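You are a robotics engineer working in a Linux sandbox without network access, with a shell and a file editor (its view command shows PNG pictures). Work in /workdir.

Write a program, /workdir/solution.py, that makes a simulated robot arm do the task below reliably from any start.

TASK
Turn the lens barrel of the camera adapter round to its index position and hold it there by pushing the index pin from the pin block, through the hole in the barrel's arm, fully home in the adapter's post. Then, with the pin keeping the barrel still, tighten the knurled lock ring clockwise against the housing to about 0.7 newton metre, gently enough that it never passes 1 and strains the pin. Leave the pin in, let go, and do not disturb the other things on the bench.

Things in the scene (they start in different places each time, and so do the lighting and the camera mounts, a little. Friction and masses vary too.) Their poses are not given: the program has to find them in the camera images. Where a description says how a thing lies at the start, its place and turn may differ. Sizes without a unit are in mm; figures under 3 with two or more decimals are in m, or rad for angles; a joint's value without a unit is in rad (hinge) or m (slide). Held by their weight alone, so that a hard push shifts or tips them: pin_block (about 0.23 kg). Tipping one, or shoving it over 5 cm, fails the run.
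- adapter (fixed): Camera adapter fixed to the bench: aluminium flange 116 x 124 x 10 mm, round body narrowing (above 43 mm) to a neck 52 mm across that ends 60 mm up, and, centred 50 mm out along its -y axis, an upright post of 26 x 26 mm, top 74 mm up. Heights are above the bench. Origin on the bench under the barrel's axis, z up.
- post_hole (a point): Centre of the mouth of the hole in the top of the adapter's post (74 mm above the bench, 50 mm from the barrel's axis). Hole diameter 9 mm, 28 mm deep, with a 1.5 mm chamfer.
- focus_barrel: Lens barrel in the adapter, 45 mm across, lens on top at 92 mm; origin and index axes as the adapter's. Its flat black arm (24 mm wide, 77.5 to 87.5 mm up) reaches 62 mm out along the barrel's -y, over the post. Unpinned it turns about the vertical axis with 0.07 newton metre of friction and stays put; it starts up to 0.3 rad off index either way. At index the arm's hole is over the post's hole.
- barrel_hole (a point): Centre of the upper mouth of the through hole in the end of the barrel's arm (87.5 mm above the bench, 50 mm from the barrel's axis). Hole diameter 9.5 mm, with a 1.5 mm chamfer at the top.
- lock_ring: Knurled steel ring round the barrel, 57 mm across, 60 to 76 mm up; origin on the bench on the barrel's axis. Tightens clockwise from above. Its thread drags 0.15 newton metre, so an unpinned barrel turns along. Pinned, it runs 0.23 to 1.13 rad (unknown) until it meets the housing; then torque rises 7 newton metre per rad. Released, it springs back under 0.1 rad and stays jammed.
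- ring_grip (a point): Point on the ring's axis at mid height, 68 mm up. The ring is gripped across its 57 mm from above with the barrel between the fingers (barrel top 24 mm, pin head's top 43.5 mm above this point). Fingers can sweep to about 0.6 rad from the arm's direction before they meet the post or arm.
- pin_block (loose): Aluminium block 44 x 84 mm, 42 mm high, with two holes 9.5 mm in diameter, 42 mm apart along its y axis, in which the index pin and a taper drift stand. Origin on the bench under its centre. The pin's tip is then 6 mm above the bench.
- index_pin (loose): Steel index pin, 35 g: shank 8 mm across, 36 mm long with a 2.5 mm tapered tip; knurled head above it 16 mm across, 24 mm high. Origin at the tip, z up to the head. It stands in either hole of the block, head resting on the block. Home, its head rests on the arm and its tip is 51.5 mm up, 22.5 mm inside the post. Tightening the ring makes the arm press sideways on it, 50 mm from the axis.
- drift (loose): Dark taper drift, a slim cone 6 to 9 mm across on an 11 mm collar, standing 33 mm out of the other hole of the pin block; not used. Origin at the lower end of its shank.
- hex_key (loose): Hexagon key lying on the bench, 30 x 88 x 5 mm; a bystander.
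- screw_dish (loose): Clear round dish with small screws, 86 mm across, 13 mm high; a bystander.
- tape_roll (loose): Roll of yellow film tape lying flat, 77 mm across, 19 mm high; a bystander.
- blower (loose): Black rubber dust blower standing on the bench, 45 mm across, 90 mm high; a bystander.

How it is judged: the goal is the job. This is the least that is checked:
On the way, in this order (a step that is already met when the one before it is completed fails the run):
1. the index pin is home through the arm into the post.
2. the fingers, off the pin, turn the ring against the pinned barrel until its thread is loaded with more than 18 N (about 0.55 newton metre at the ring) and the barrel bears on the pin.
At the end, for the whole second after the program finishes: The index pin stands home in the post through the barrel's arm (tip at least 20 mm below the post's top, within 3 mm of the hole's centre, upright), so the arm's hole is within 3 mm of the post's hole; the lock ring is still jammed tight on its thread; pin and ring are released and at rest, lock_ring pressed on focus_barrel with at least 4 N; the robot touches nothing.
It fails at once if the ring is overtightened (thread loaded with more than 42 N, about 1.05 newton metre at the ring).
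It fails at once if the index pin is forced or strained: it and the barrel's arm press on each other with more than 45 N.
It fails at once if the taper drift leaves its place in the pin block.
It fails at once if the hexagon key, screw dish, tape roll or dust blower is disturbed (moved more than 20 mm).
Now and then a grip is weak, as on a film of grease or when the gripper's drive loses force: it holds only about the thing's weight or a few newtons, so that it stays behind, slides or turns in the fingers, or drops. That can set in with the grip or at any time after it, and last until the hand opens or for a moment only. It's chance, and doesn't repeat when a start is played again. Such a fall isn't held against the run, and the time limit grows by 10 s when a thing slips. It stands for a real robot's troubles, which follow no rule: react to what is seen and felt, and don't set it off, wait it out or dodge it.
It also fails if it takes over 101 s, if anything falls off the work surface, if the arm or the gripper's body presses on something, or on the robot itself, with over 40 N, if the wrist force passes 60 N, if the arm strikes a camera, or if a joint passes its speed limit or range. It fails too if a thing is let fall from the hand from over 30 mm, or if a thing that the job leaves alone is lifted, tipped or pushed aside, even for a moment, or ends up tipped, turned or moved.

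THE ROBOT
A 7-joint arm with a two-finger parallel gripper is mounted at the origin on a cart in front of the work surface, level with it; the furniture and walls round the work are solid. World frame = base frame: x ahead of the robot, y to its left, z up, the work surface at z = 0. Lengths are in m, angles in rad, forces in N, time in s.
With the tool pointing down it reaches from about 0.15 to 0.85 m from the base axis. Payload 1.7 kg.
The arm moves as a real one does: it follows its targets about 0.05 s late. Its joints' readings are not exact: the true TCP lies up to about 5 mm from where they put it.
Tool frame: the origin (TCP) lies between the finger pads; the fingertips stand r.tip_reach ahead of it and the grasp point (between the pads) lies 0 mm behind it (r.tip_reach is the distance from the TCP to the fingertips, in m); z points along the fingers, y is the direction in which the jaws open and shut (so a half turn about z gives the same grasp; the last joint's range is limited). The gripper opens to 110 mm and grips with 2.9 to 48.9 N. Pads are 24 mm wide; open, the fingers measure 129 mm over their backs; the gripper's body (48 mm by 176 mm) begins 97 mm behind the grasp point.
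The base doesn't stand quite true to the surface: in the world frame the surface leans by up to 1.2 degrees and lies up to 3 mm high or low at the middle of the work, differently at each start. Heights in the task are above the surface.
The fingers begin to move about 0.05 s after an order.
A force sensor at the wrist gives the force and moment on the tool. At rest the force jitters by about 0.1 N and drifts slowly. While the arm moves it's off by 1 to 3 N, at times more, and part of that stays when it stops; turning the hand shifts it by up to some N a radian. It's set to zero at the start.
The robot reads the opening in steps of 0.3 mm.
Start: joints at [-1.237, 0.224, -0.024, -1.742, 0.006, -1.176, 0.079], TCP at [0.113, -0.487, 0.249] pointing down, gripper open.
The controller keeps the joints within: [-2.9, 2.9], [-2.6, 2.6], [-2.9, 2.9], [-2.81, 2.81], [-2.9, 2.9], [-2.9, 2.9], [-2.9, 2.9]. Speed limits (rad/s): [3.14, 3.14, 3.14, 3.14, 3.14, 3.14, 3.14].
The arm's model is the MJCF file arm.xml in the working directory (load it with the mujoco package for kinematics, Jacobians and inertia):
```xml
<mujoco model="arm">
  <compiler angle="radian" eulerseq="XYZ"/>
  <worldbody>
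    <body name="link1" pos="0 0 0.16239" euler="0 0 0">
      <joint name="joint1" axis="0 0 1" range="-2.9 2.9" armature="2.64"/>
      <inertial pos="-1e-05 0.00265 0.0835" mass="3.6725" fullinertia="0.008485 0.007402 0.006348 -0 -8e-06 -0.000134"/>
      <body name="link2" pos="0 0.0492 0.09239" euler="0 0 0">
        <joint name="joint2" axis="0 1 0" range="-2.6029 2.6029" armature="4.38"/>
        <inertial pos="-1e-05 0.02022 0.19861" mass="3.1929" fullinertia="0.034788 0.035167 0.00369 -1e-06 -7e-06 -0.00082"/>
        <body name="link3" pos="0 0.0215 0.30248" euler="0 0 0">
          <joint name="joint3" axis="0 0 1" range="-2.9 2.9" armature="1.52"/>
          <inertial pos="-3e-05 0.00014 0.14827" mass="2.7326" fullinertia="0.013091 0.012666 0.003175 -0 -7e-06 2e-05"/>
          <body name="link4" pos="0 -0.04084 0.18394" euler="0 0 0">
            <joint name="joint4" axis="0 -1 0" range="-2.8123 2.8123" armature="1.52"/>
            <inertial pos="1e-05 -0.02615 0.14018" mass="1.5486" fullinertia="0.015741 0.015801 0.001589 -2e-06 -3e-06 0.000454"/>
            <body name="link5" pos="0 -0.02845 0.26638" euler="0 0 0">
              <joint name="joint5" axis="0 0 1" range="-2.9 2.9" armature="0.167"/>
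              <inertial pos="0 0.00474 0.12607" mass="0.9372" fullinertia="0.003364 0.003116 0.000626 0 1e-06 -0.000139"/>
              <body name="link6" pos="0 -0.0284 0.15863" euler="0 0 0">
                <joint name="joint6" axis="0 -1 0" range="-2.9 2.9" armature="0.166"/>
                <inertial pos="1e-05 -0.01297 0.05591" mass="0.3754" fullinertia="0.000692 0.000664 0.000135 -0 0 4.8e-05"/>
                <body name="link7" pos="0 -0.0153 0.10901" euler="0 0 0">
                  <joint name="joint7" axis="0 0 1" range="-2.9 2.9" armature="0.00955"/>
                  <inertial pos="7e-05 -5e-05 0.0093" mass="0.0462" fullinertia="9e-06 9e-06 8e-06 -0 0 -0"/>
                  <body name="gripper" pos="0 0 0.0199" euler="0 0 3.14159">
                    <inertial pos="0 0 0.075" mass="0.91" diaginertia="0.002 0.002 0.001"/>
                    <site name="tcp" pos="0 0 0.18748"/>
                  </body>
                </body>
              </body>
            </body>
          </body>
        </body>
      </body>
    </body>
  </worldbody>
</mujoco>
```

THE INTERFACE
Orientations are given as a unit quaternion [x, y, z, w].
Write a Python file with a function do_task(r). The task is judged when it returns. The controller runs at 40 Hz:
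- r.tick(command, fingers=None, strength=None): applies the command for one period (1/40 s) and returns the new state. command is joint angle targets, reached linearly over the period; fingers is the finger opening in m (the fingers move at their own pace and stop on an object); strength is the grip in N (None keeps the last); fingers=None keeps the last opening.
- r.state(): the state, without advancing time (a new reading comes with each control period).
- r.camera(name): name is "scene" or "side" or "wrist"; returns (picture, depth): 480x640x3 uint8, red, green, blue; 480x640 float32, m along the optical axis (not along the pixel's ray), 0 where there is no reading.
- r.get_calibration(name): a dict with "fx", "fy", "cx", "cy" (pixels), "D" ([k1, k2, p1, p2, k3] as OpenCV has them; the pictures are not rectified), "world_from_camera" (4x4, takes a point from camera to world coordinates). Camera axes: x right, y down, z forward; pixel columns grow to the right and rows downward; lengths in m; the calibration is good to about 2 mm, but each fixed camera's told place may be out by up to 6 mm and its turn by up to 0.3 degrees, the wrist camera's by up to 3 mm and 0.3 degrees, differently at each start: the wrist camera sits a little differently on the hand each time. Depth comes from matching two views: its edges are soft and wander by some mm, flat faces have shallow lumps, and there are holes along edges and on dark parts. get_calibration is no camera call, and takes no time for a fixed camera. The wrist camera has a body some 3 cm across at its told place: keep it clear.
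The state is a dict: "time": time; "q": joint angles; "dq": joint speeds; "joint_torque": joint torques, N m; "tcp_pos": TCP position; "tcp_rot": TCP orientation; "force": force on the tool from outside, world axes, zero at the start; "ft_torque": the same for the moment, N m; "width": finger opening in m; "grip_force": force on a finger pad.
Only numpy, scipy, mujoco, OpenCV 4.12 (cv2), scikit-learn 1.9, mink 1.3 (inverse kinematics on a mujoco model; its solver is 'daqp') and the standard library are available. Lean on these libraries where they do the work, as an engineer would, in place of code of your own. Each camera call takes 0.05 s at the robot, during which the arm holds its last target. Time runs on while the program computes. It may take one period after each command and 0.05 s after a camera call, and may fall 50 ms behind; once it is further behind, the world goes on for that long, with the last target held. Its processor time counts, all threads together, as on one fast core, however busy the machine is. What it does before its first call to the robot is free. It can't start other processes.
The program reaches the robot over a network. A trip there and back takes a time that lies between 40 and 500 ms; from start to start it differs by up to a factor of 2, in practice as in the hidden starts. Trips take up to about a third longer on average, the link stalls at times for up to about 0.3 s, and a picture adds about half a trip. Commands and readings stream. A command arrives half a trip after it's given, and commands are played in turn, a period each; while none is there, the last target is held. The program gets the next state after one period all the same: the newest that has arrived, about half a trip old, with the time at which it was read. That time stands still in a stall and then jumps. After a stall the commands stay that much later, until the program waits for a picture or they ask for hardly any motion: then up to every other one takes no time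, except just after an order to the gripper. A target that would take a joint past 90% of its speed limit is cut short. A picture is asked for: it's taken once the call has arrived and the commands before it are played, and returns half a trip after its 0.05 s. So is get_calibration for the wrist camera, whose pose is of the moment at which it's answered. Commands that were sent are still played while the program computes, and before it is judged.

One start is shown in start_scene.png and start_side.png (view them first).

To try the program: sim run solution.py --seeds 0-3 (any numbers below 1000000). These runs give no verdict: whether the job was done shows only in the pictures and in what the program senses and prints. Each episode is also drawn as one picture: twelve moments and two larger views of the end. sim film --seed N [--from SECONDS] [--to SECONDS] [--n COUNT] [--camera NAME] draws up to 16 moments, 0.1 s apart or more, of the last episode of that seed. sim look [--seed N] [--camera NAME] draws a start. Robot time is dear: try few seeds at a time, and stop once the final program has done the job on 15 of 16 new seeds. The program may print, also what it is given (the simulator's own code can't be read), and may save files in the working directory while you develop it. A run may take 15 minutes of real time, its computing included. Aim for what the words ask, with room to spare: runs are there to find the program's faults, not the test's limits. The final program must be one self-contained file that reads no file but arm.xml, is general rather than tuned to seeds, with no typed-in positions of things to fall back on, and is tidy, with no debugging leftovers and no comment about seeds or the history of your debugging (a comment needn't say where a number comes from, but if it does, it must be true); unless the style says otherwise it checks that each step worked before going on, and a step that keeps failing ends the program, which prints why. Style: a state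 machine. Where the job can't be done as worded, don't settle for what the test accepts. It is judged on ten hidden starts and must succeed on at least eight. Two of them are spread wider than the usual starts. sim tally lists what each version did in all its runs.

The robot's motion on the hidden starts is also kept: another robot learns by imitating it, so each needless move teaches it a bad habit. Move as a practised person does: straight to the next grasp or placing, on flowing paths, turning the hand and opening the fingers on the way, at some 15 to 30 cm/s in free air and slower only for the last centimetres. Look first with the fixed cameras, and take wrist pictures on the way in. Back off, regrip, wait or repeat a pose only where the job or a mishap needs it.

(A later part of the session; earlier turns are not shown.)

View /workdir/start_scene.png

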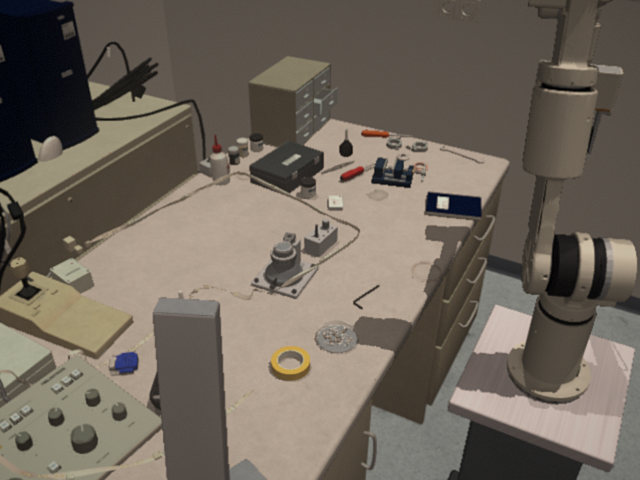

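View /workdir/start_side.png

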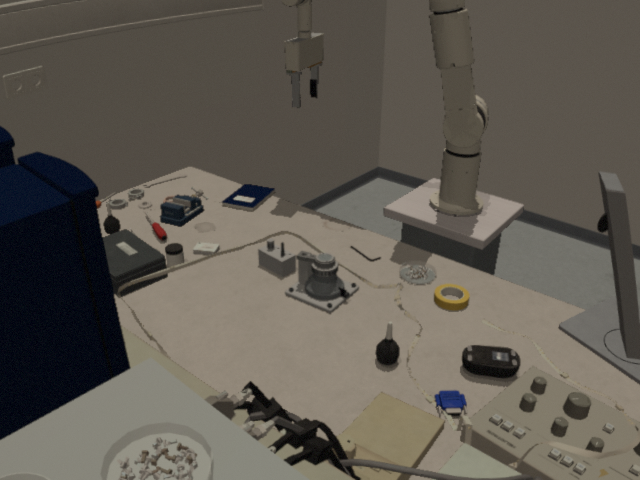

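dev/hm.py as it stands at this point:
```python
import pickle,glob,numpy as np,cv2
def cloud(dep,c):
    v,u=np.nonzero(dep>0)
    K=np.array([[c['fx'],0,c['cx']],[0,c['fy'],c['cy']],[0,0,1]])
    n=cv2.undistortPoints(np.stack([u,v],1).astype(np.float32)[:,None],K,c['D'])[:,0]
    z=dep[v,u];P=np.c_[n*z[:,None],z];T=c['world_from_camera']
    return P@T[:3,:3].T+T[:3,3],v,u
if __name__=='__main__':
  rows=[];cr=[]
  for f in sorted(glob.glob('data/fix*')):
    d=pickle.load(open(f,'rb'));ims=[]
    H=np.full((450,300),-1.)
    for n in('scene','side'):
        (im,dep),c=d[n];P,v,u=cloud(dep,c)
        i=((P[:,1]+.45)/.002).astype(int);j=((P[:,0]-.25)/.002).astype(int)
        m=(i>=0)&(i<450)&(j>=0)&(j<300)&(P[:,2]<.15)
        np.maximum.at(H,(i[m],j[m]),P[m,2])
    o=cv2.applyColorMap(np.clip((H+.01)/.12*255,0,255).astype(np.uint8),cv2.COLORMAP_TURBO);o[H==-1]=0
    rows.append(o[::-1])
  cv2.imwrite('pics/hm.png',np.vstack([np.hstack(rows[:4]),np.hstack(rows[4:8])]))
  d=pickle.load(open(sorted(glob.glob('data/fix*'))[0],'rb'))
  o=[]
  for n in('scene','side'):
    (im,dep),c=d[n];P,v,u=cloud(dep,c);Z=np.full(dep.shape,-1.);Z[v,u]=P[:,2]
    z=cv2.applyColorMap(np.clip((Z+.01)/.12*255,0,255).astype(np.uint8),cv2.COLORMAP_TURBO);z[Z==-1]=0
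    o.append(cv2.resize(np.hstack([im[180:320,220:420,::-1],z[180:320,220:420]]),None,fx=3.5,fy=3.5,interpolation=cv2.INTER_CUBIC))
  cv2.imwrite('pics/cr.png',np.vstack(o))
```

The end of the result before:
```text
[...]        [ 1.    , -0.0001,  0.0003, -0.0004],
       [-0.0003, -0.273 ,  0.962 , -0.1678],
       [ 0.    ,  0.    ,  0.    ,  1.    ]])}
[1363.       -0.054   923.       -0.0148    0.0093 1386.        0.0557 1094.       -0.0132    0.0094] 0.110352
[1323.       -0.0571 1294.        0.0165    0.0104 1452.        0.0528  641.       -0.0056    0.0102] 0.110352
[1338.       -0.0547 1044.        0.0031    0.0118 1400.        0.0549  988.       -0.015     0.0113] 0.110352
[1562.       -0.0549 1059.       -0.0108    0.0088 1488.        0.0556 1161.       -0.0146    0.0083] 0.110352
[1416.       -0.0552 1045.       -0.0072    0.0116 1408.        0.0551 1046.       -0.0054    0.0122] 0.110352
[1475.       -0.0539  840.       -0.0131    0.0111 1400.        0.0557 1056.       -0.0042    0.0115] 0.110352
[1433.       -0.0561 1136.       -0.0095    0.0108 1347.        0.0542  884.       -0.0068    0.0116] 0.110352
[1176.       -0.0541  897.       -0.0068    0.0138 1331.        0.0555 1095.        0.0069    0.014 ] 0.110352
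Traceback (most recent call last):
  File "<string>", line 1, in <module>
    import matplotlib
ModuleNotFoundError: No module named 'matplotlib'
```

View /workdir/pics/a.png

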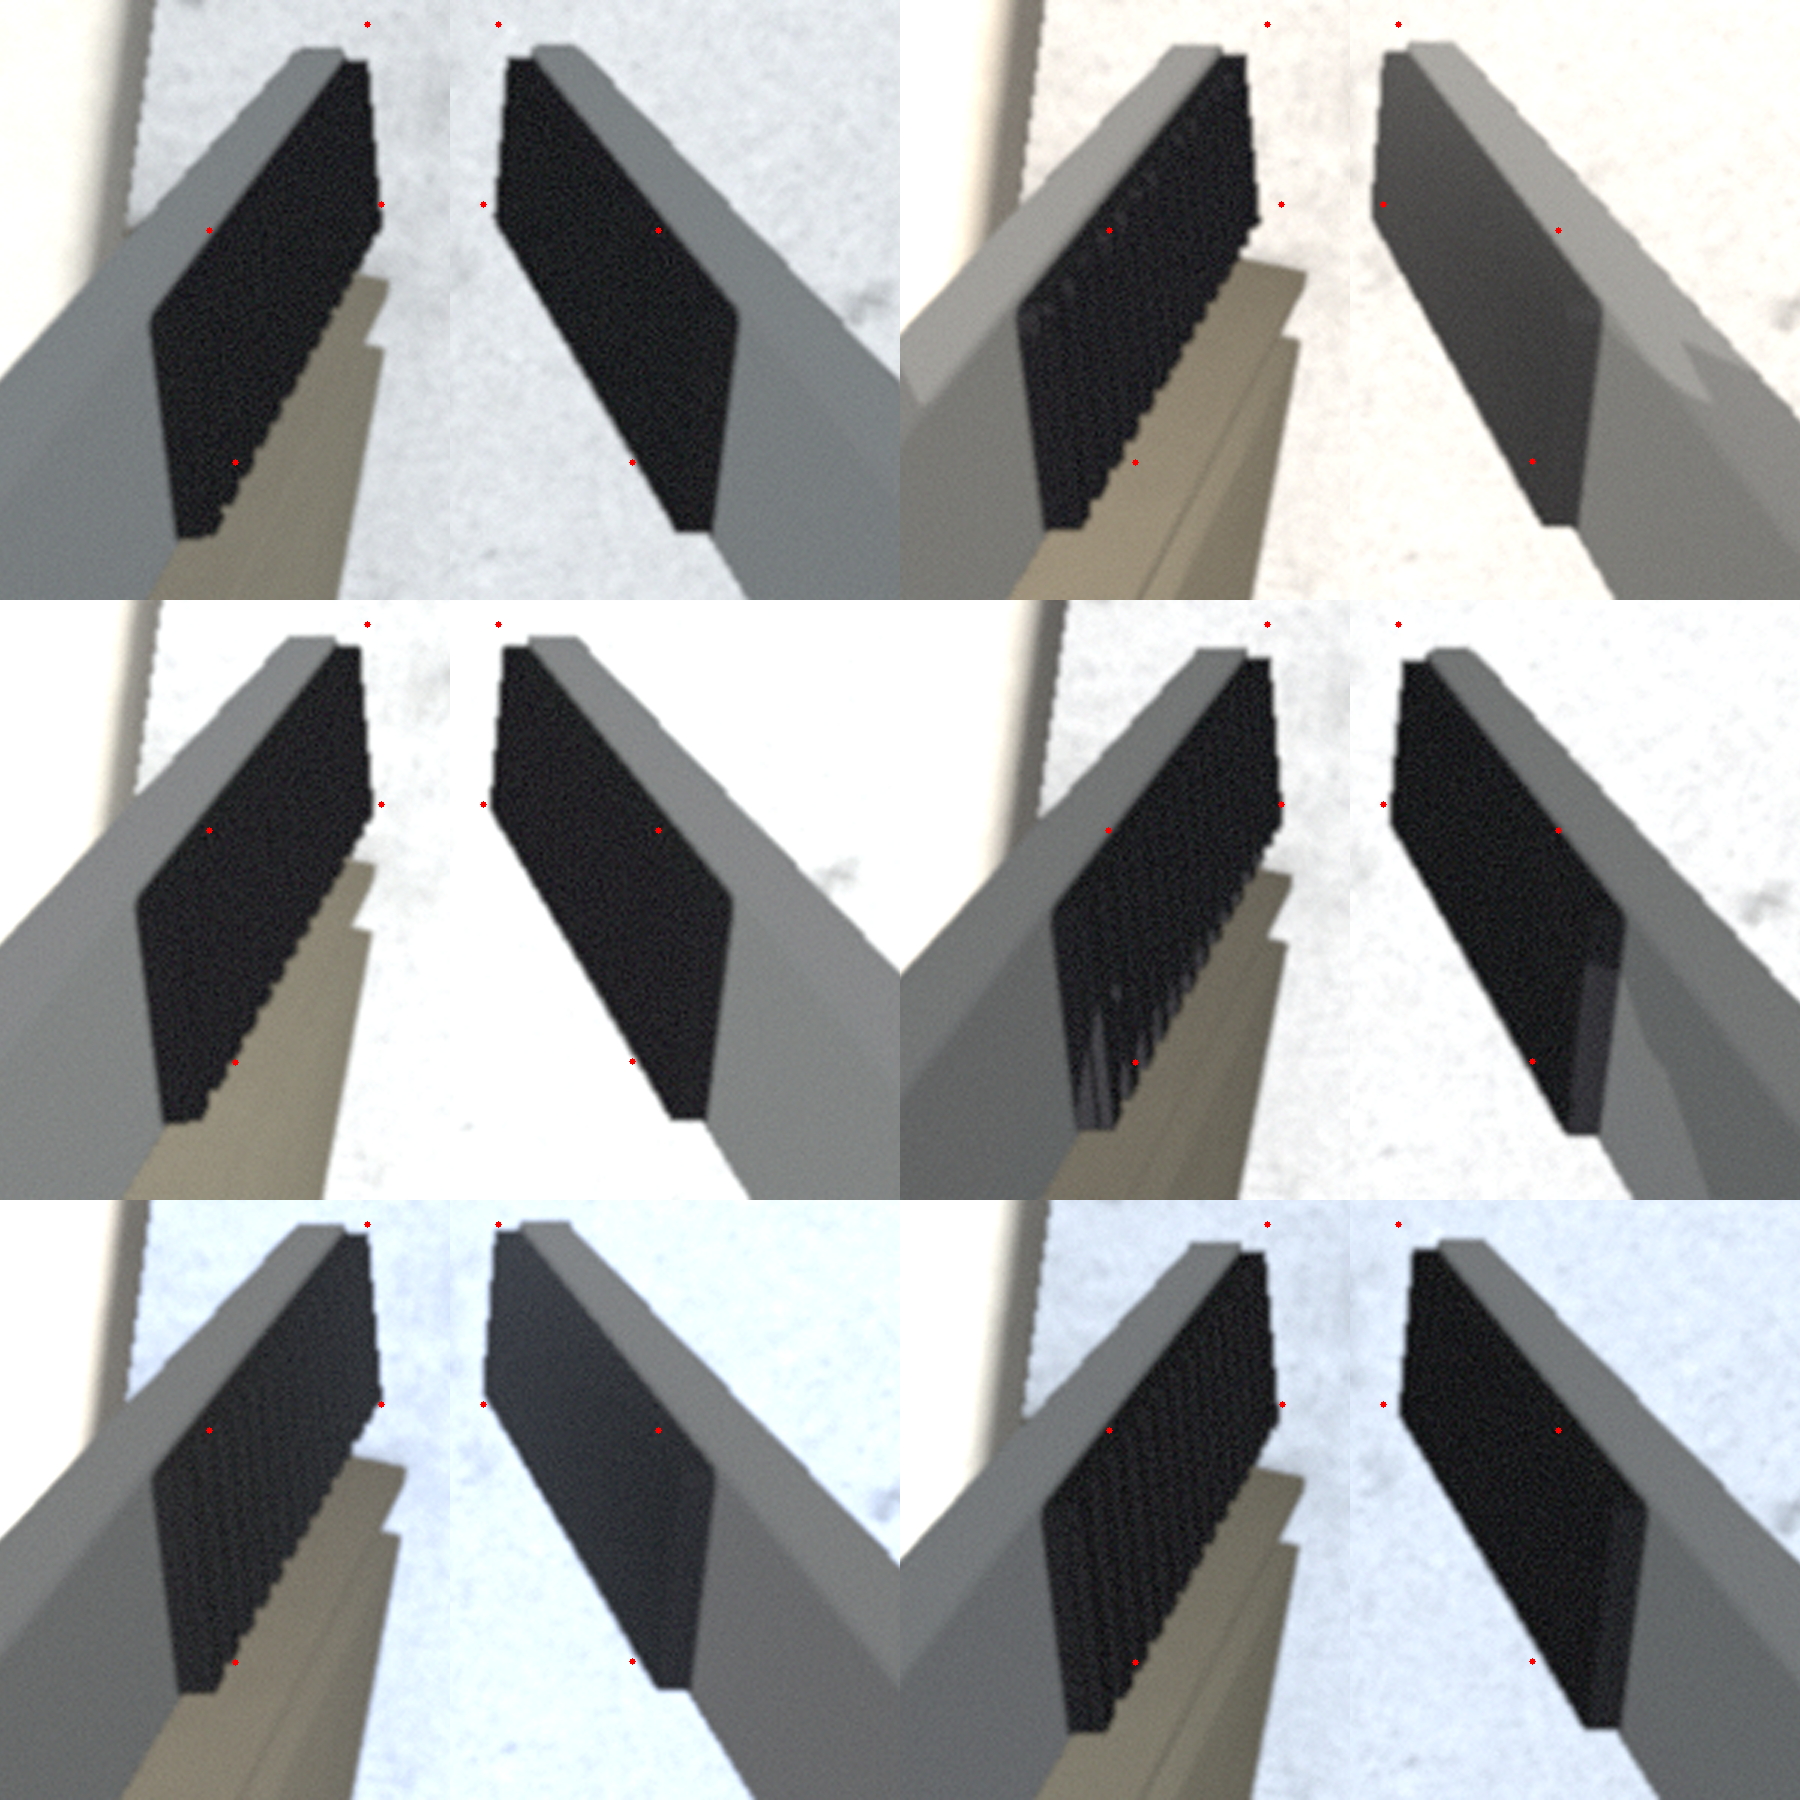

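```bash
cd /workdir; cat > dev/vis.py <<'E'
import cv2, numpy as np
from scipy.optimize import least_squares
from scipy.spatial.transform import Rotation as Rot
from scipy.ndimage import map_coordinates
def pose(R=np.eye(3),p=(0,0,0)):
    T=np.eye(4);T[:3,:3]=R;T[:3,3]=p;return T
def apply(T,P): return P@T[:3,:3].T+T[:3,3]
def proj(P,c,T):
    p=(P-T[:3,3])@T[:3,:3];n=p[...,:2]/p[...,2:];s=1+c['D'][0]*(n*n).sum(-1,keepdims=True)
    return n*s*[c['fx'],c['fy']]+[c['cx'],c['cy']]
def line(a,b,n,t0=.12):
    a=np.array(a,float);b=np.array(b,float);t=np.linspace(t0,1-t0,n)[:,None];P=a+t*(b-a);return np.stack([P,P+(b-a)*1e-3],1)
def snap(gray,uv,reach,pol):
    p=uv[:,0];t=uv[:,1]-p;t/=np.linalg.norm(t,axis=1,keepdims=True);n=np.c_[-t[:,1],t[:,0]]
    s=np.arange(-reach-1,reach+1.01,.25);S=p[:,None]+s[:,None]*n[:,None]
    I=sum(map_coordinates(gray,(S+k*t[:,None]).transpose(2,0,1)[::-1],order=1,mode='nearest') for k in(-1.5,0,1.5))/3
    g=I[:,6:]-I[:,:-6];s=s[3:-3];g=np.where(pol[:,None]==0,abs(g),g*pol[:,None]);k=g.argmax(1);gm=g.max(1)
    w=np.clip(g-.6*gm[:,None],0,None)*(abs(s-s[k,None])<1.6);o=(w*s).sum(1)/(w.sum(1)+1e-9)
    return p+o[:,None]*n,n,np.clip((gm-2)/6,0,1)*((k>0)&(k<len(s)-1))
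def pads(w,a,t,z0,z1):
    E=[];pol=[]
    for s in(-1,1):
        y=s*w/2;Y=s*(w/2+t)
        c=[(a,y,z1),(-a,y,z1),(-a,y,z0),(-a,Y,z0),(a,Y,z0),(a,Y,z1),(a,y,z1)]
        for i,n in enumerate((12,20,3,12,20,3)): E.append(line(c[i],c[i+1],n,.1 if n>3 else .35));pol+=[-s]*n
    return np.concatenate(E),np.array(pol)
E
cat > dev/fg2.py <<'E'
import sys,glob,pickle;sys.path.insert(0,'dev')
from vis import *
np.set_printoptions(precision=4,suppress=True,linewidth=150)
D=[]
for f in sorted(glob.glob('data/fix*')):
    d=pickle.load(open(f,'rb'));(im,dep),c=d['wrist'];s=d['state']
    D.append((im.mean(2),c,np.linalg.inv(pose(Rot.from_quat(s['tcp_rot']).as_matrix(),s['tcp_pos']))@c['world_from_camera']))
def uvs(x,i):
    g,c,T=D[i];e=x[5+6*i:11+6*i];E,pol=pads(*x[:5]*1e-3);return proj(E,c,pose(Rot.from_rotvec(e[3:]*1e-3).as_matrix()@T[:3,:3],T[:3,3]+e[:3]*1e-3)),pol
x=np.r_[110,10,3,-44,10,np.zeros(48)]
for reach in(12,8,4,2,2):
    M=[snap(D[i][0],uvs(x,i)[0],reach,uvs(x,i)[1]) for i in range(8)]
    def res(x): return np.concatenate([((uvs(x,i)[0][:,0]-p)*n).sum(1)*w/.3 for i,(p,n,w) in enumerate(M)]+[x[5:]/np.tile([1.7]*3+[3]*3,8),[(x[0]-110)/.1,(x[4]-10)/1]])
    r=least_squares(res,x,loss='soft_l1');x=r.x;print(x[:5],np.median(abs(r.fun))*.3)
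print(x[5:].reshape(8,6),x[5:].reshape(8,6).mean(0))
big=cv2.resize(np.dstack([np.clip(D[1][0]*1.6,0,255).astype(np.uint8)]*3)[280:],None,fx=3,fy=3,interpolation=cv2.INTER_CUBIC)
for u in uvs(x,1)[0][:,0]: cv2.circle(big,(int((u[0]+.5)*3),int((u[1]-279.5)*3)),1,(0,0,255),-1)
cv2.imwrite('pics/a.png',big)
E
python dev/fg2.py
```

View /workdir/pics/a.png

```text
[110.0322   9.0897   0.5675 -44.939    5.1744] 0.5783401289985427
[110.0319   8.9291   0.0958 -44.8158   3.2984] 0.5037759351713436
[110.0222   8.6221   0.5545 -44.5831   2.8941] 0.19224347512022397
[110.0205   8.5866   0.8327 -44.22     2.9792] 0.044514264134785805
[110.0196   8.5948   0.9274 -44.0876   3.0671] 0.049018299973891045
[[  0.8996  -0.0311   1.7127  -2.9251  -1.0082   3.0084]
 [ -3.7988   0.0769   4.413    0.6298   0.0835   0.1844]
 [ -0.8541   0.7089  -0.0665  -2.3012  -0.1651  10.2137]
 [  0.638    1.2278   0.6548   4.1918   0.9169  -1.2608]
 [  3.573   -0.9518  -8.0144 -18.6518   3.1178  -0.5183]
 [ -1.3261  -1.731    1.326   -4.2153  -3.3003  -5.1971]
 [ -0.2013   0.9646   0.0204   2.4952  -6.843   -5.9035]
 [ -3.223   -0.2568   0.1202  -2.6699   1.1668   0.0602]] [-0.5366  0.0009  0.0208 -2.9308 -0.7539  0.0734]
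```

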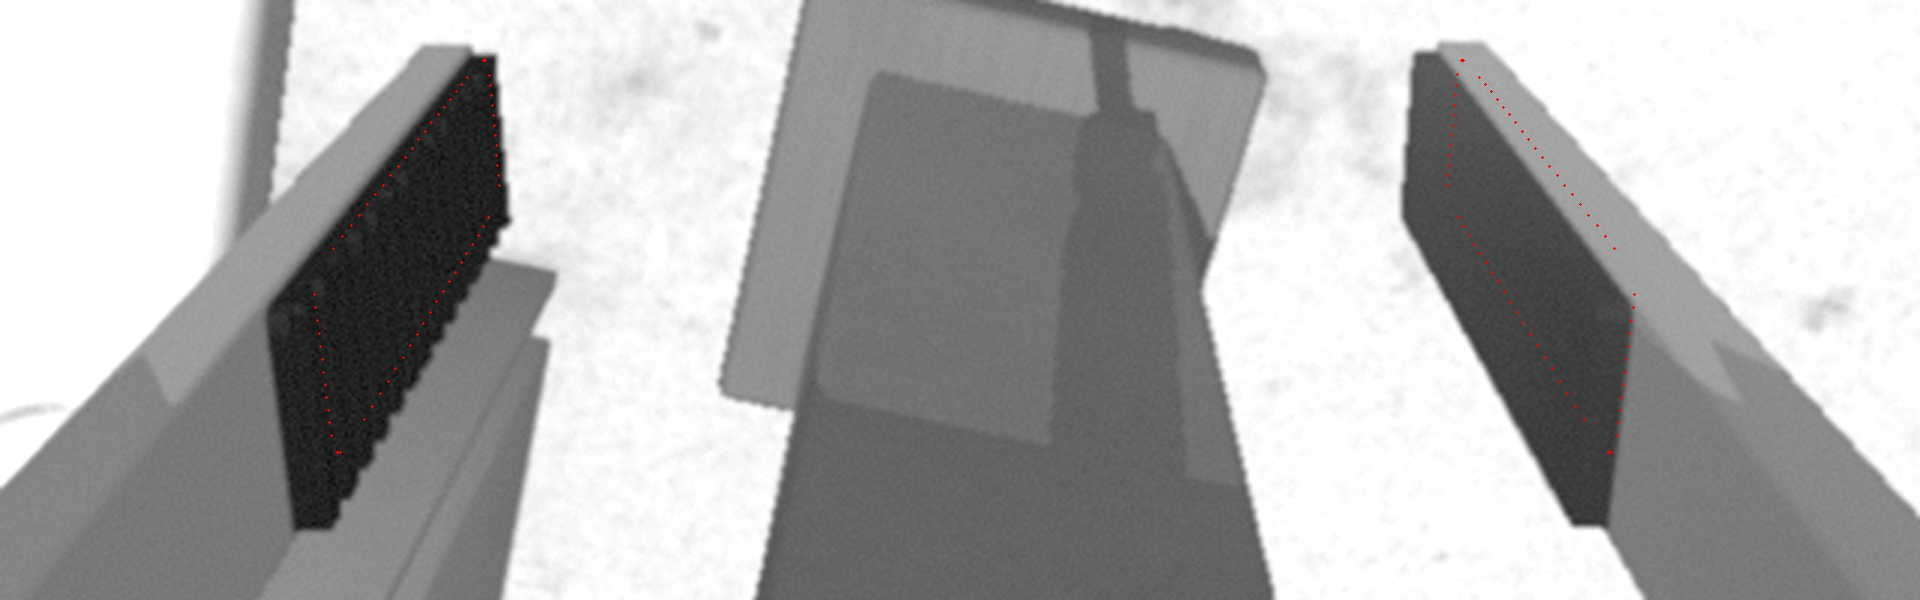

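```bash
cd /workdir; sed -i 's/pol+=\[-s\]/pol+=[s]/' dev/vis.py; sed -i 's/110,10,3,-44,10/110,10,3,-50,10/' dev/fg2.py; python dev/fg2.py
```

View /workdir/pics/a.png

```text
[110.0041  10.9155   2.9965 -48.2165   8.6405] 0.12339661510810163
[110.0042  10.9099   3.0082 -48.0842   8.7817] 0.10217922159738735
[110.0042  10.9094   3.0085 -48.0848   8.7795] 0.10180622345461406
[110.0042  10.9094   3.0094 -48.0851   8.7775] 0.10249934202987548
[110.0042  10.9095   3.0094 -48.0851   8.7774] 0.10249877214501228
[[ 1.628  -1.3711  0.8401 -4.6538  2.5132  1.8791]
 [ 1.4182  1.8581  0.6309 -2.3062  0.4779  1.493 ]
 [ 0.0681 -0.3731  1.3554 -2.7244  1.0534  0.5143]
 [ 2.6003 -0.1756 -0.1695  2.3341 -0.0077 -1.5606]
 [-0.3048  0.0756 -2.1444 -1.2535  0.6697  3.0484]
 [ 0.3558 -0.9527  2.3056 -1.9716  0.7349  1.9938]
 [ 0.1781  1.2087  0.7809  0.4411  2.2838  3.4987]
 [-1.3446 -0.745  -0.8288  0.2227 -2.785  -1.4411]] [ 0.5749 -0.0594  0.3463 -1.239   0.6175  1.1782]
```

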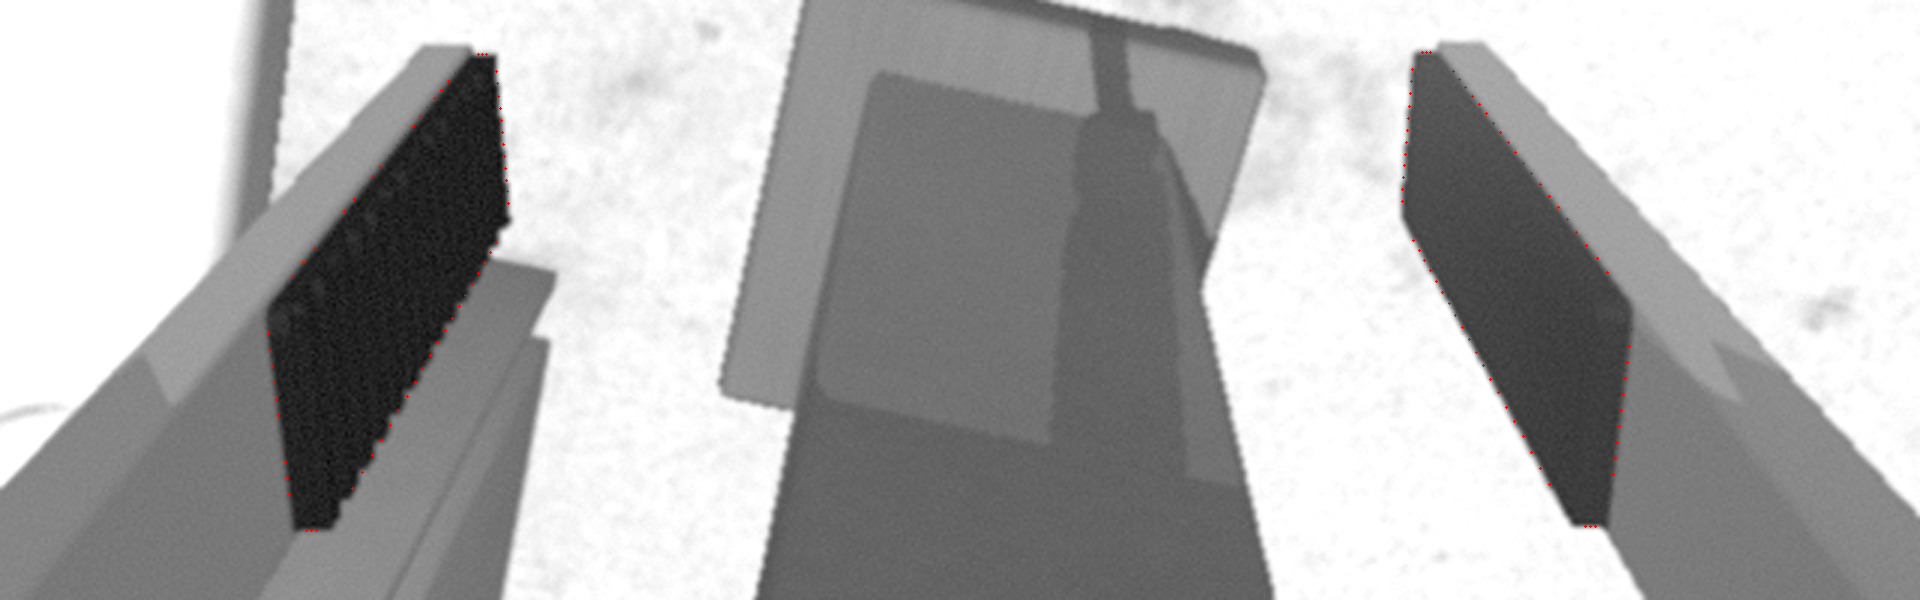

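```bash
cd /workdir; cat > dev/or.py <<'E'
import sys,glob,pickle;sys.path.insert(0,'dev')
from vis import *
from hm import cloud
rows=[]
for f in sorted(glob.glob('data/wr*'))[:2]:
    d=pickle.load(open(f,'rb'));p=d['pics'][1];(im,dep),c=p[:2];P,v,u=cloud(dep,c)
    Q=P[np.abs(P[:,2])<.03];A=np.c_[Q[:,:2],np.ones(len(Q))];w=d['w'].mean(0)
    for tol in(.01,.005,.003,.002,.002):
        m=np.abs(A@w-Q[:,2])<tol;w=np.linalg.lstsq(A[m],Q[m,2],rcond=None)[0]
    a=d['o'][0];n=np.r_[-w[:2],1];R=Rot.align_vectors([n],[[0,0,1]])[0].as_matrix()@Rot.from_euler('z',a[2]).as_matrix()
    T=pose(R,[a[0],a[1],a[:2]@w[:2]+w[2]]);o=[]
    for h in(.01,.074,.0875):
        X,Y=np.meshgrid(np.arange(-.08,.08,.00025),np.arange(.07,-.09,-.00025))
        uv=proj(apply(T,np.dstack([X,Y,0*X+h])),c,c['world_from_camera']).astype(np.float32)
        g=cv2.remap(np.clip(im[...,::-1]*1.5,0,255).astype(np.uint8),uv,None,cv2.INTER_CUBIC);g[::40,::40]=(0,0,255);g[1::40,::40]=(0,0,255);g[280,:]//=2;g[:,320]//=2;o.append(g)
    rows.append(np.hstack(o))
cv2.imwrite('pics/a.png',np.vstack(rows))
E
python dev/or.py
```

View /workdir/pics/a.png

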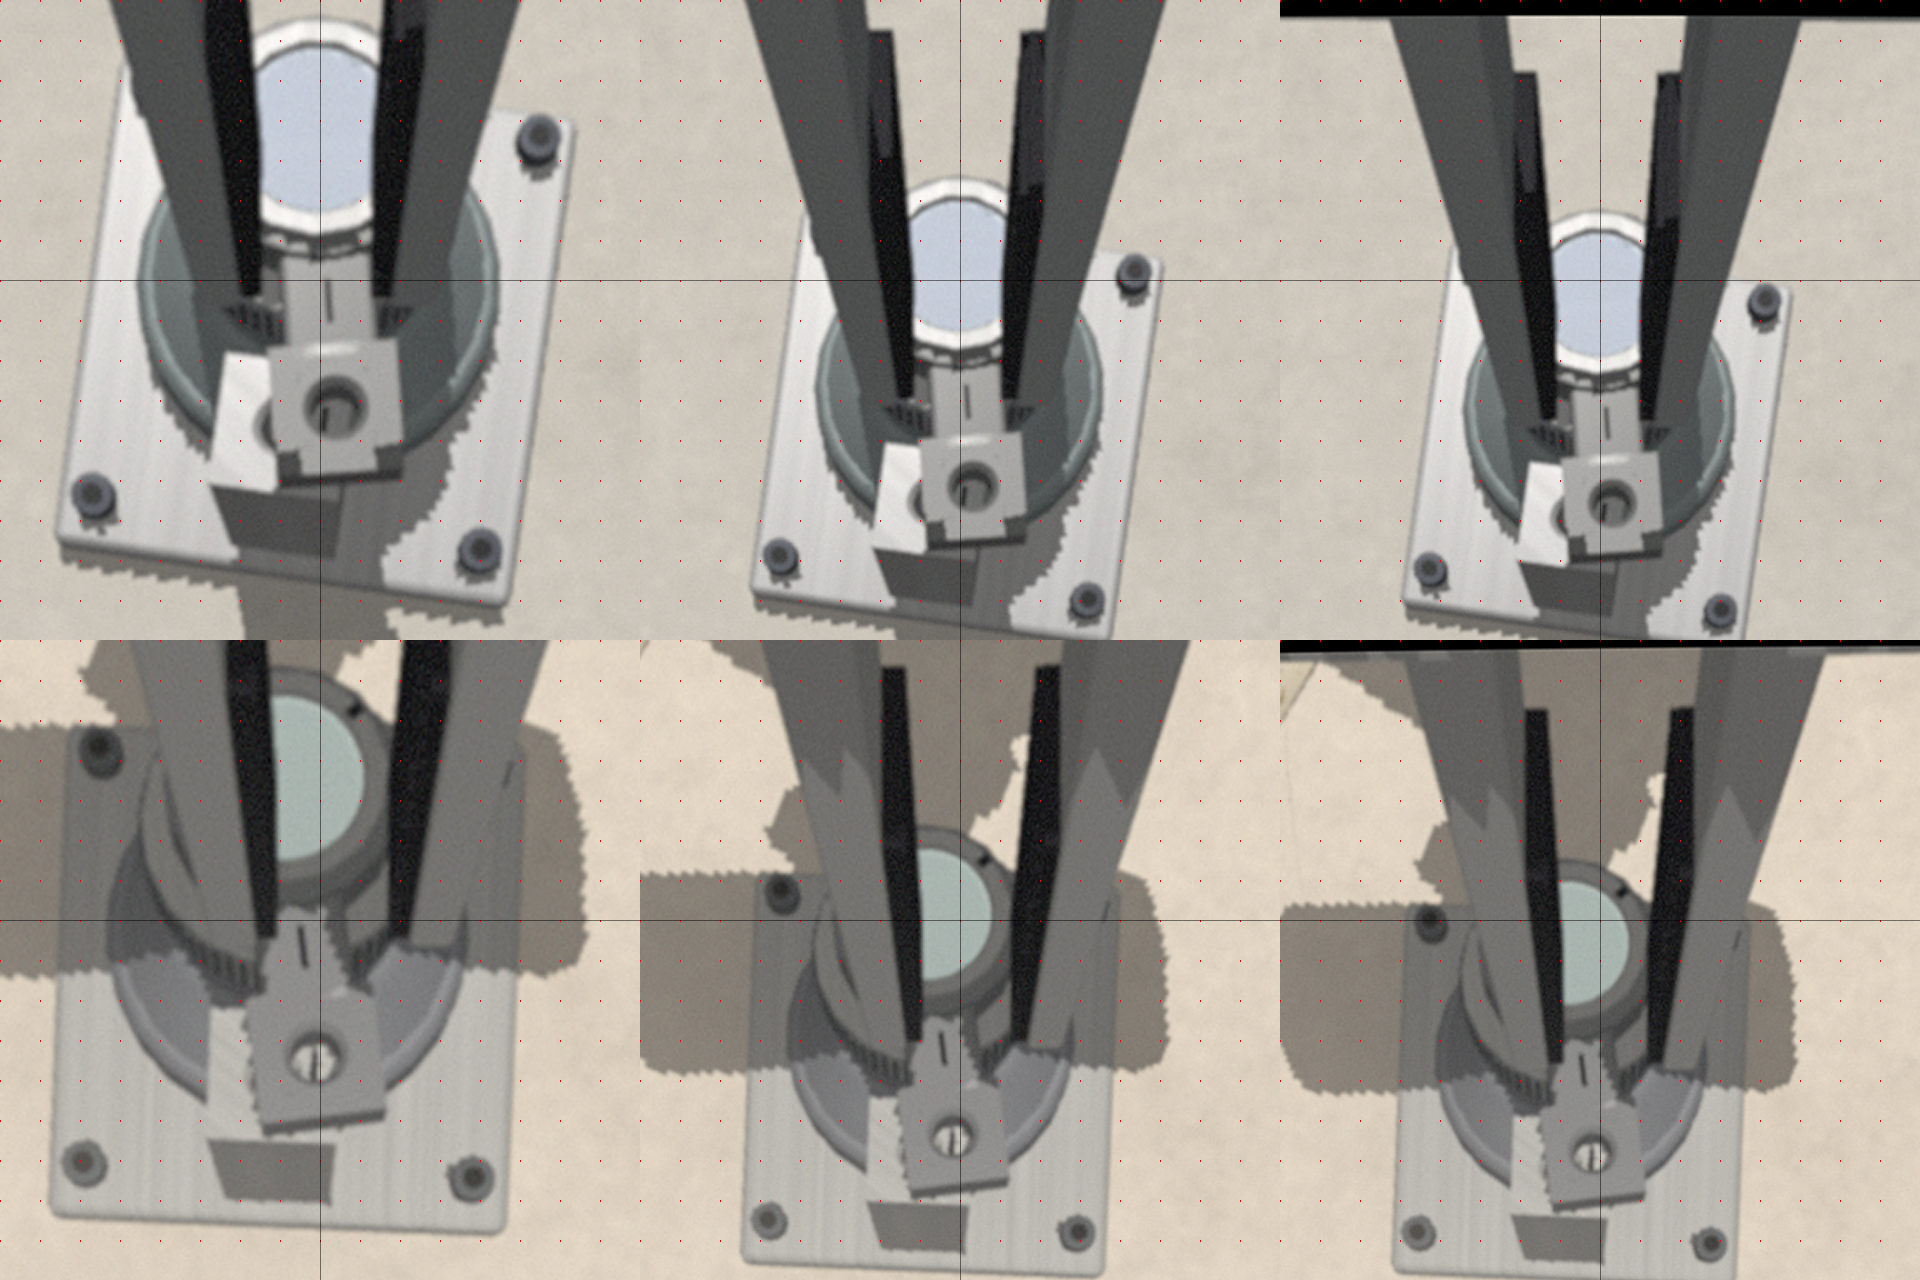

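```bash
cd /workdir; python - <<'E'
import sys,glob,pickle;sys.path.insert(0,'dev')
from vis import *
import mujoco
np.set_printoptions(precision=2,suppress=True,linewidth=150)
m=mujoco.MjModel.from_xml_path('arm.xml');dd=mujoco.MjData(m)
def fk(q): dd.qpos[:]=q;mujoco.mj_kinematics(m,dd);return dd.site_xpos[0].copy()
for f in sorted(glob.glob('data/wr*')):
    d=pickle.load(open(f,'rb'))
    for _,c,s,s2,p,R in d['pics']:
        print(s['time'],s2['time'],(s['tcp_pos']-p)*1e3,(s2['tcp_pos']-p)*1e3,(fk(s['q'])-s['tcp_pos'])*1e3,(np.linalg.inv(pose(Rot.from_quat(s2['tcp_rot']).as_matrix(),s2['tcp_pos']))@c['world_from_camera'])[:3,3]*1e3)
for q,s in d['log'][::3]: print('%.3f'%s['time'],fk(q)*1e3,s['tcp_pos']*1e3,s['force'],s['ft_torque']*100,'%.1f'%(s['width']*1e3))
E
```

```text
5.25 5.6 [-0.16 -0.21  0.14] [-0.06 -0.18  0.02] [-0. -0. -0.] [  81.1    -0.39 -167.76]
7.225 7.5333 [ 0.06 -0.01  0.16] [ 0.01 -0.13  0.07] [-0. -0. -0.] [  81.09   -0.4  -167.76]
8.8083 9.15 [-0.3   0.03 -0.77] [-0.22  0.   -0.35] [0. 0. 0.] [  81.08   -0.39 -167.75]
4.925 5.225 [-0.2  -0.27  0.16] [-0.23 -0.25 -0.  ] [0. 0. 0.] [  81.09   -0.4  -167.75]
6.9083 7.2167 [-0.03  0.08 -0.1 ] [-0.12 -0.32 -0.11] [-0.  0. -0.] [  81.1    -0.4  -167.76]
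8.4583 8.7583 [-0.32  0.05 -0.79] [-0.29  0.06 -0.66] [ 0. -0.  0.] [  81.11   -0.38 -167.77]
4.0667 4.2417 [-0.21 -0.22  0.12] [-0.14 -0.23  0.15] [ 0. -0. -0.] [  81.1    -0.39 -167.77]
5.8 5.9833 [ 0.18 -0.04 -0.45] [ 0.2  -0.06 -0.36] [ 0. -0. -0.] [  81.1    -0.39 -167.76]
7.0333 7.2 [-0.33  0.05 -0.72] [-0.32  0.06 -0.73] [ 0. -0. -0.] [  81.11   -0.38 -167.75]
0.825 [ 113.34 -486.65  248.91] [ 113.32 -486.67  248.91] [-0.06 -0.02 -0.06] [-0.28 -0.24 -0.17] 110.4
0.917 [ 113.48 -486.55  248.86] [ 113.33 -486.66  248.91] [ 0.03  0.05 -0.01] [-0.48  0.18  0.15] 110.4
0.975 [ 114.06 -486.15  248.65] [ 113.34 -486.65  248.9 ] [ 0.02  0.02 -0.04] [-0.14 -0.59 -0.28] 110.4
1.075 [ 115.36 -485.24  248.19] [ 113.33 -486.74  248.74] [-0.13  0.17  0.1 ] [-0.93  0.41 -0.29] 107.7
1.133 [ 117.59 -483.67  247.39] [ 113.61 -486.65  248.44] [ 0.22  0.15 -0.14] [ 0.03 -0.57 -0.13] 100.3
1.217 [ 120.94 -481.32  246.19] [ 113.97 -486.23  248.25] [ 0.21  0.09 -0.31] [-0.52  1.01  0.02] 87.6
1.283 [ 125.53 -478.1   244.55] [ 114.81 -485.59  248.01] [-0.58 -0.07  0.23] [-1.21  1.6  -0.  ] 77.1
1.358 [ 131.46 -473.94  242.43] [ 116.16 -484.45  247.49] [-0.34  0.74 -0.45] [-0.88  2.02 -0.24] 64.9
1.442 [ 138.76 -468.82  239.82] [ 119.02 -482.24  246.4 ] [-0.29 -0.87 -0.12] [-0.85  2.77 -0.52] 51.5
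1.508 [ 147.47 -462.71  236.71] [ 122.8  -479.59  245.11] [ 0.25  0.24 -0.33] [-0.82  2.91 -0.09] 43.0
1.592 [ 157.55 -455.64  233.1 ] [ 129.19 -475.22  242.93] [-0.68  0.69  0.56] [-0.89  2.04 -0.54] 40.7
1.642 [ 168.96 -447.63  229.02] [ 133.84 -472.01  241.37] [0.15 0.04 1.69] [-1.13  1.51 -0.39] 40.1
1.725 [ 181.62 -438.75  224.49] [ 142.8  -465.77  238.22] [ 0.33  0.7  -0.32] [-0.81  2.44 -0.88] 40.1
1.792 [ 195.44 -429.05  219.55] [ 151.1  -459.94  235.27] [-1.51  0.3  -0.52] [-1.29  2.39 -0.84] 40.1
1.900 [ 210.29 -418.63  214.24] [ 166.88 -448.84  229.65] [ 0.32 -0.49  0.07] [-1.99  2.3  -0.45] 40.1
1.950 [ 226.04 -407.58  208.61] [ 175.05 -443.09  226.74] [ 1.41 -0.28 -0.68] [-0.71  2.12 -0.07] 40.1
2.042 [ 242.52 -396.02  202.72] [ 191.46 -431.56  220.89] [ 1.18  0.27 -0.23] [-1.06  2.13 -0.87] 40.1
2.117 [ 259.58 -384.05  196.62] [ 206.06 -421.29  215.69] [-1.01 -0.51  1.37] [-1.16  1.99 -0.9 ] 40.1
2.200 [ 277.04 -371.8   190.37] [ 223.38 -409.09  209.71] [-1.74 -0.85  0.24] [ 0.08  2.28 -0.36] 40.1
2.258 [ 294.72 -359.4   184.05] [ 236.12 -400.2   205.64] [0.76 0.73 1.45] [-0.31  2.   -0.4 ] 40.1
2.333 [ 312.42 -346.98  177.72] [ 253.06 -388.41  199.96] [0.36 1.92 0.44] [-0.31  1.13 -1.23] 40.1
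2.408 [ 329.97 -334.66  171.44] [ 270.45 -376.2   193.82] [ 1.09 -0.01 -0.34] [ 0.13  0.94 -0.55] 40.1
2.492 [ 347.19 -322.59  165.29] [ 290.08 -362.39  186.8 ] [-1.64  0.3  -0.65] [-0.52  0.26 -0.22] 40.1
2.567 [ 363.88 -310.87  159.32] [ 307.85 -349.91  180.46] [-0.06 -0.47  0.76] [ 0.32  0.29 -0.84] 40.1
2.642 [ 379.89 -299.64  153.59] [ 325.51 -337.53  174.16] [ 0.05 -0.22 -0.3 ] [ 0.4  -0.96 -0.92] 40.1
2.717 [ 395.06 -289.    148.17] [ 342.38 -324.77  167.46] [ 0.85  2.08 -1.89] [0.89 0.19 0.29] 40.1
2.792 [ 409.23 -279.05  143.1 ] [ 359.16 -312.2   161.01] [ 0.74  0.45 -1.68] [ 0.76  0.01 -1.  ] 40.1
2.867 [ 422.3  -269.89  138.43] [ 375.82 -300.39  155.15] [ 0.56 -0.87  0.35] [ 0.54 -2.36 -0.28] 40.1
2.942 [ 434.13 -261.58  134.2 ] [ 391.35 -289.49  149.65] [ 1.34  1.07 -0.5 ] [ 1.19 -1.37 -0.12] 40.1
3.017 [ 444.66 -254.2   130.43] [ 405.76 -279.34  144.47] [-0.73 -2.45  1.64] [ 1.23 -1.25 -0.32] 40.1
3.092 [ 453.83 -247.76  127.15] [ 419.06 -270.04  139.68] [0.64 2.18 0.5 ] [ 1.67 -1.37 -0.3 ] 40.1
3.150 [ 461.6  -242.31  124.37] [ 428.59 -263.37  136.23] [ 0.7   0.37 -0.41] [ 1.25 -1.96  0.08] 40.1
3.242 [ 467.98 -237.83  122.09] [ 442.   -254.06  131.4 ] [ 0.98 -0.51  0.33] [ 1.51 -1.89 -0.16] 40.1
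3.317 [ 473.01 -234.31  120.29] [ 451.51 -247.37  127.96] [ 1.44 -1.76 -0.29] [ 1.31 -2.4  -0.04] 40.1
3.383 [ 476.76 -231.67  118.95] [ 458.84 -242.21  125.35] [ 0.03 -0.15 -0.78] [ 1.55 -2.64  0.18] 40.1
3.450 [ 479.35 -229.86  118.03] [ 465.05 -237.91  123.14] [-0.11  0.16  0.79] [ 1.89 -2.08  0.01] 40.1
3.550 [ 480.94 -228.74  117.46] [ 472.4  -233.43  120.6 ] [ 0.71 -0.6  -0.91] [ 0.62 -2.71 -0.46] 40.1
3.617 [ 481.73 -228.19  117.18] [ 475.94 -231.39  119.31] [-0.05 -0.16 -0.99] [ 0.1  -1.82 -0.27] 40.1
3.692 [ 481.98 -228.01  117.09] [ 478.78 -229.73  118.25] [ 0.16 -0.31  0.02] [ 0.66 -1.61  0.14] 40.1
4.267 [ 482.02 -228.    117.08] [ 481.86 -228.23  117.23] [ 0.08 -0.    0.05] [-0.27 -0.37  0.2 ] 40.1
4.350 [ 482.88 -227.79  117.26] [ 481.86 -228.23  117.14] [ 0.08 -0.07 -0.14] [ 0.46 -0.04 -0.52] 40.1
4.425 [ 486.27 -226.97  117.96] [ 481.89 -228.16  117.09] [-0.09 -0.01 -0.14] [ 0.56 -0.42 -0.11] 40.1
4.492 [ 493.25 -225.28  119.4 ] [ 482.   -228.    117.06] [-0.02  0.15 -0.21] [-0.47  0.23 -0.26] 38.3
4.575 [ 504.21 -222.63  121.66] [ 483.17 -227.82  117.23] [-0.17 -0.04 -0.47] [-1.56  2.17 -0.18] 27.7
4.650 [ 519.01 -219.05  124.72] [ 486.27 -227.21  118.05] [-0.1  -0.18 -0.52] [-0.82  4.44  0.82] 18.7
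4.717 [ 537.07 -214.69  128.44] [ 492.01 -226.21  119.46] [-1.08 -0.91 -0.09] [-1.96  5.55 -0.09] 16.6
4.792 [ 557.48 -209.75  132.66] [ 502.87 -223.85  121.8 ] [-0.81 -0.64 -0.64] [-0.82  4.89 -0.46] 16.1
4.867 [ 579.12 -204.52  137.12] [ 516.9  -220.42  124.61] [ 0.26 -0.89  0.17] [-2.    4.28 -0.1 ] 16.1
4.908 [ 600.77 -199.29  141.59] [ 525.47 -218.21  126.4 ] [ 0.42 -0.66  0.28] [-1.25  6.18 -0.45] 16.1
5.025 [ 621.18 -194.35  145.8 ] [ 556.34 -210.75  132.76] [ 0.82 -0.49 -0.79] [-1.07  1.24 -0.42] 16.1
5.092 [ 639.24 -189.99  149.53] [ 575.95 -205.93  136.75] [-0.87  0.03 -1.9 ] [ 0.12  0.06 -0.53] 16.1
5.167 [ 654.04 -186.41  152.58] [ 598.04 -200.45  141.17] [-0.73 -2.46 -2.34] [ 0.72 -1.52 -0.06] 16.1
5.250 [ 664.99 -183.76  154.84] [ 621.27 -194.69  145.77] [ 0.64 -2.4   0.98] [ 0.59 -2.83 -0.72] 16.1
5.325 [ 671.97 -182.07  156.28] [ 639.79 -190.07  149.38] [ 0.3   0.02 -1.24] [ 1.44 -4.49 -0.18] 16.1
5.383 [ 675.37 -181.25  156.98] [ 652.02 -186.87  151.69] [ 0.28  0.49 -0.25] [ 0.68 -5.2   0.24] 16.1
5.467 [ 676.23 -181.04  157.16] [ 665.64 -182.89  154.14] [ 0.15 -0.03  0.09] [ 3.56 -5.9   0.85] 16.1
6.017 [ 676.25 -181.04  157.05] [ 676.47 -181.08  156.92] [ 0.13  0.24 -0.01] [ 1.32 -0.17 -0.09] 16.1
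6.108 [ 676.25 -181.04  155.66] [ 676.49 -181.08  157.14] [ 0.13  0.14 -0.05] [ 0.62 -0.58  0.03] 16.1
6.175 [ 676.25 -181.04  152.1 ] [ 676.49 -181.03  157.26] [0.09 0.04 0.08] [ 0.54 -0.99  0.18] 16.1
6.258 [ 676.25 -181.04  146.48] [ 676.39 -180.83  157.23] [-0.01 -0.   -0.06] [ 1.19 -1.64  0.5 ] 16.1
6.333 [ 676.25 -181.04  139.66] [ 676.11 -181.22  157.03] [-0.31 -0.19  0.48] [ 0.14  0.71 -0.34] 16.1
6.408 [ 676.25 -181.04  132.84] [ 676.47 -181.6   154.69] [-0.01 -0.09  0.51] [-0.47 -0.96  0.19] 16.1
6.483 [ 676.25 -181.04  127.23] [ 676.49 -181.54  149.07] [-0.71 -0.53  0.29] [-0.1  -0.61 -0.17] 16.1
6.558 [ 676.25 -181.04  123.66] [ 676.21 -181.29  141.45] [-1.54 -1.45 -0.11] [0.41 0.09 0.26] 16.1
6.617 [ 676.25 -181.04  122.28] [ 675.98 -181.1   135.31] [-0.1   0.19 -0.19] [0.28 0.05 0.23] 16.1
```

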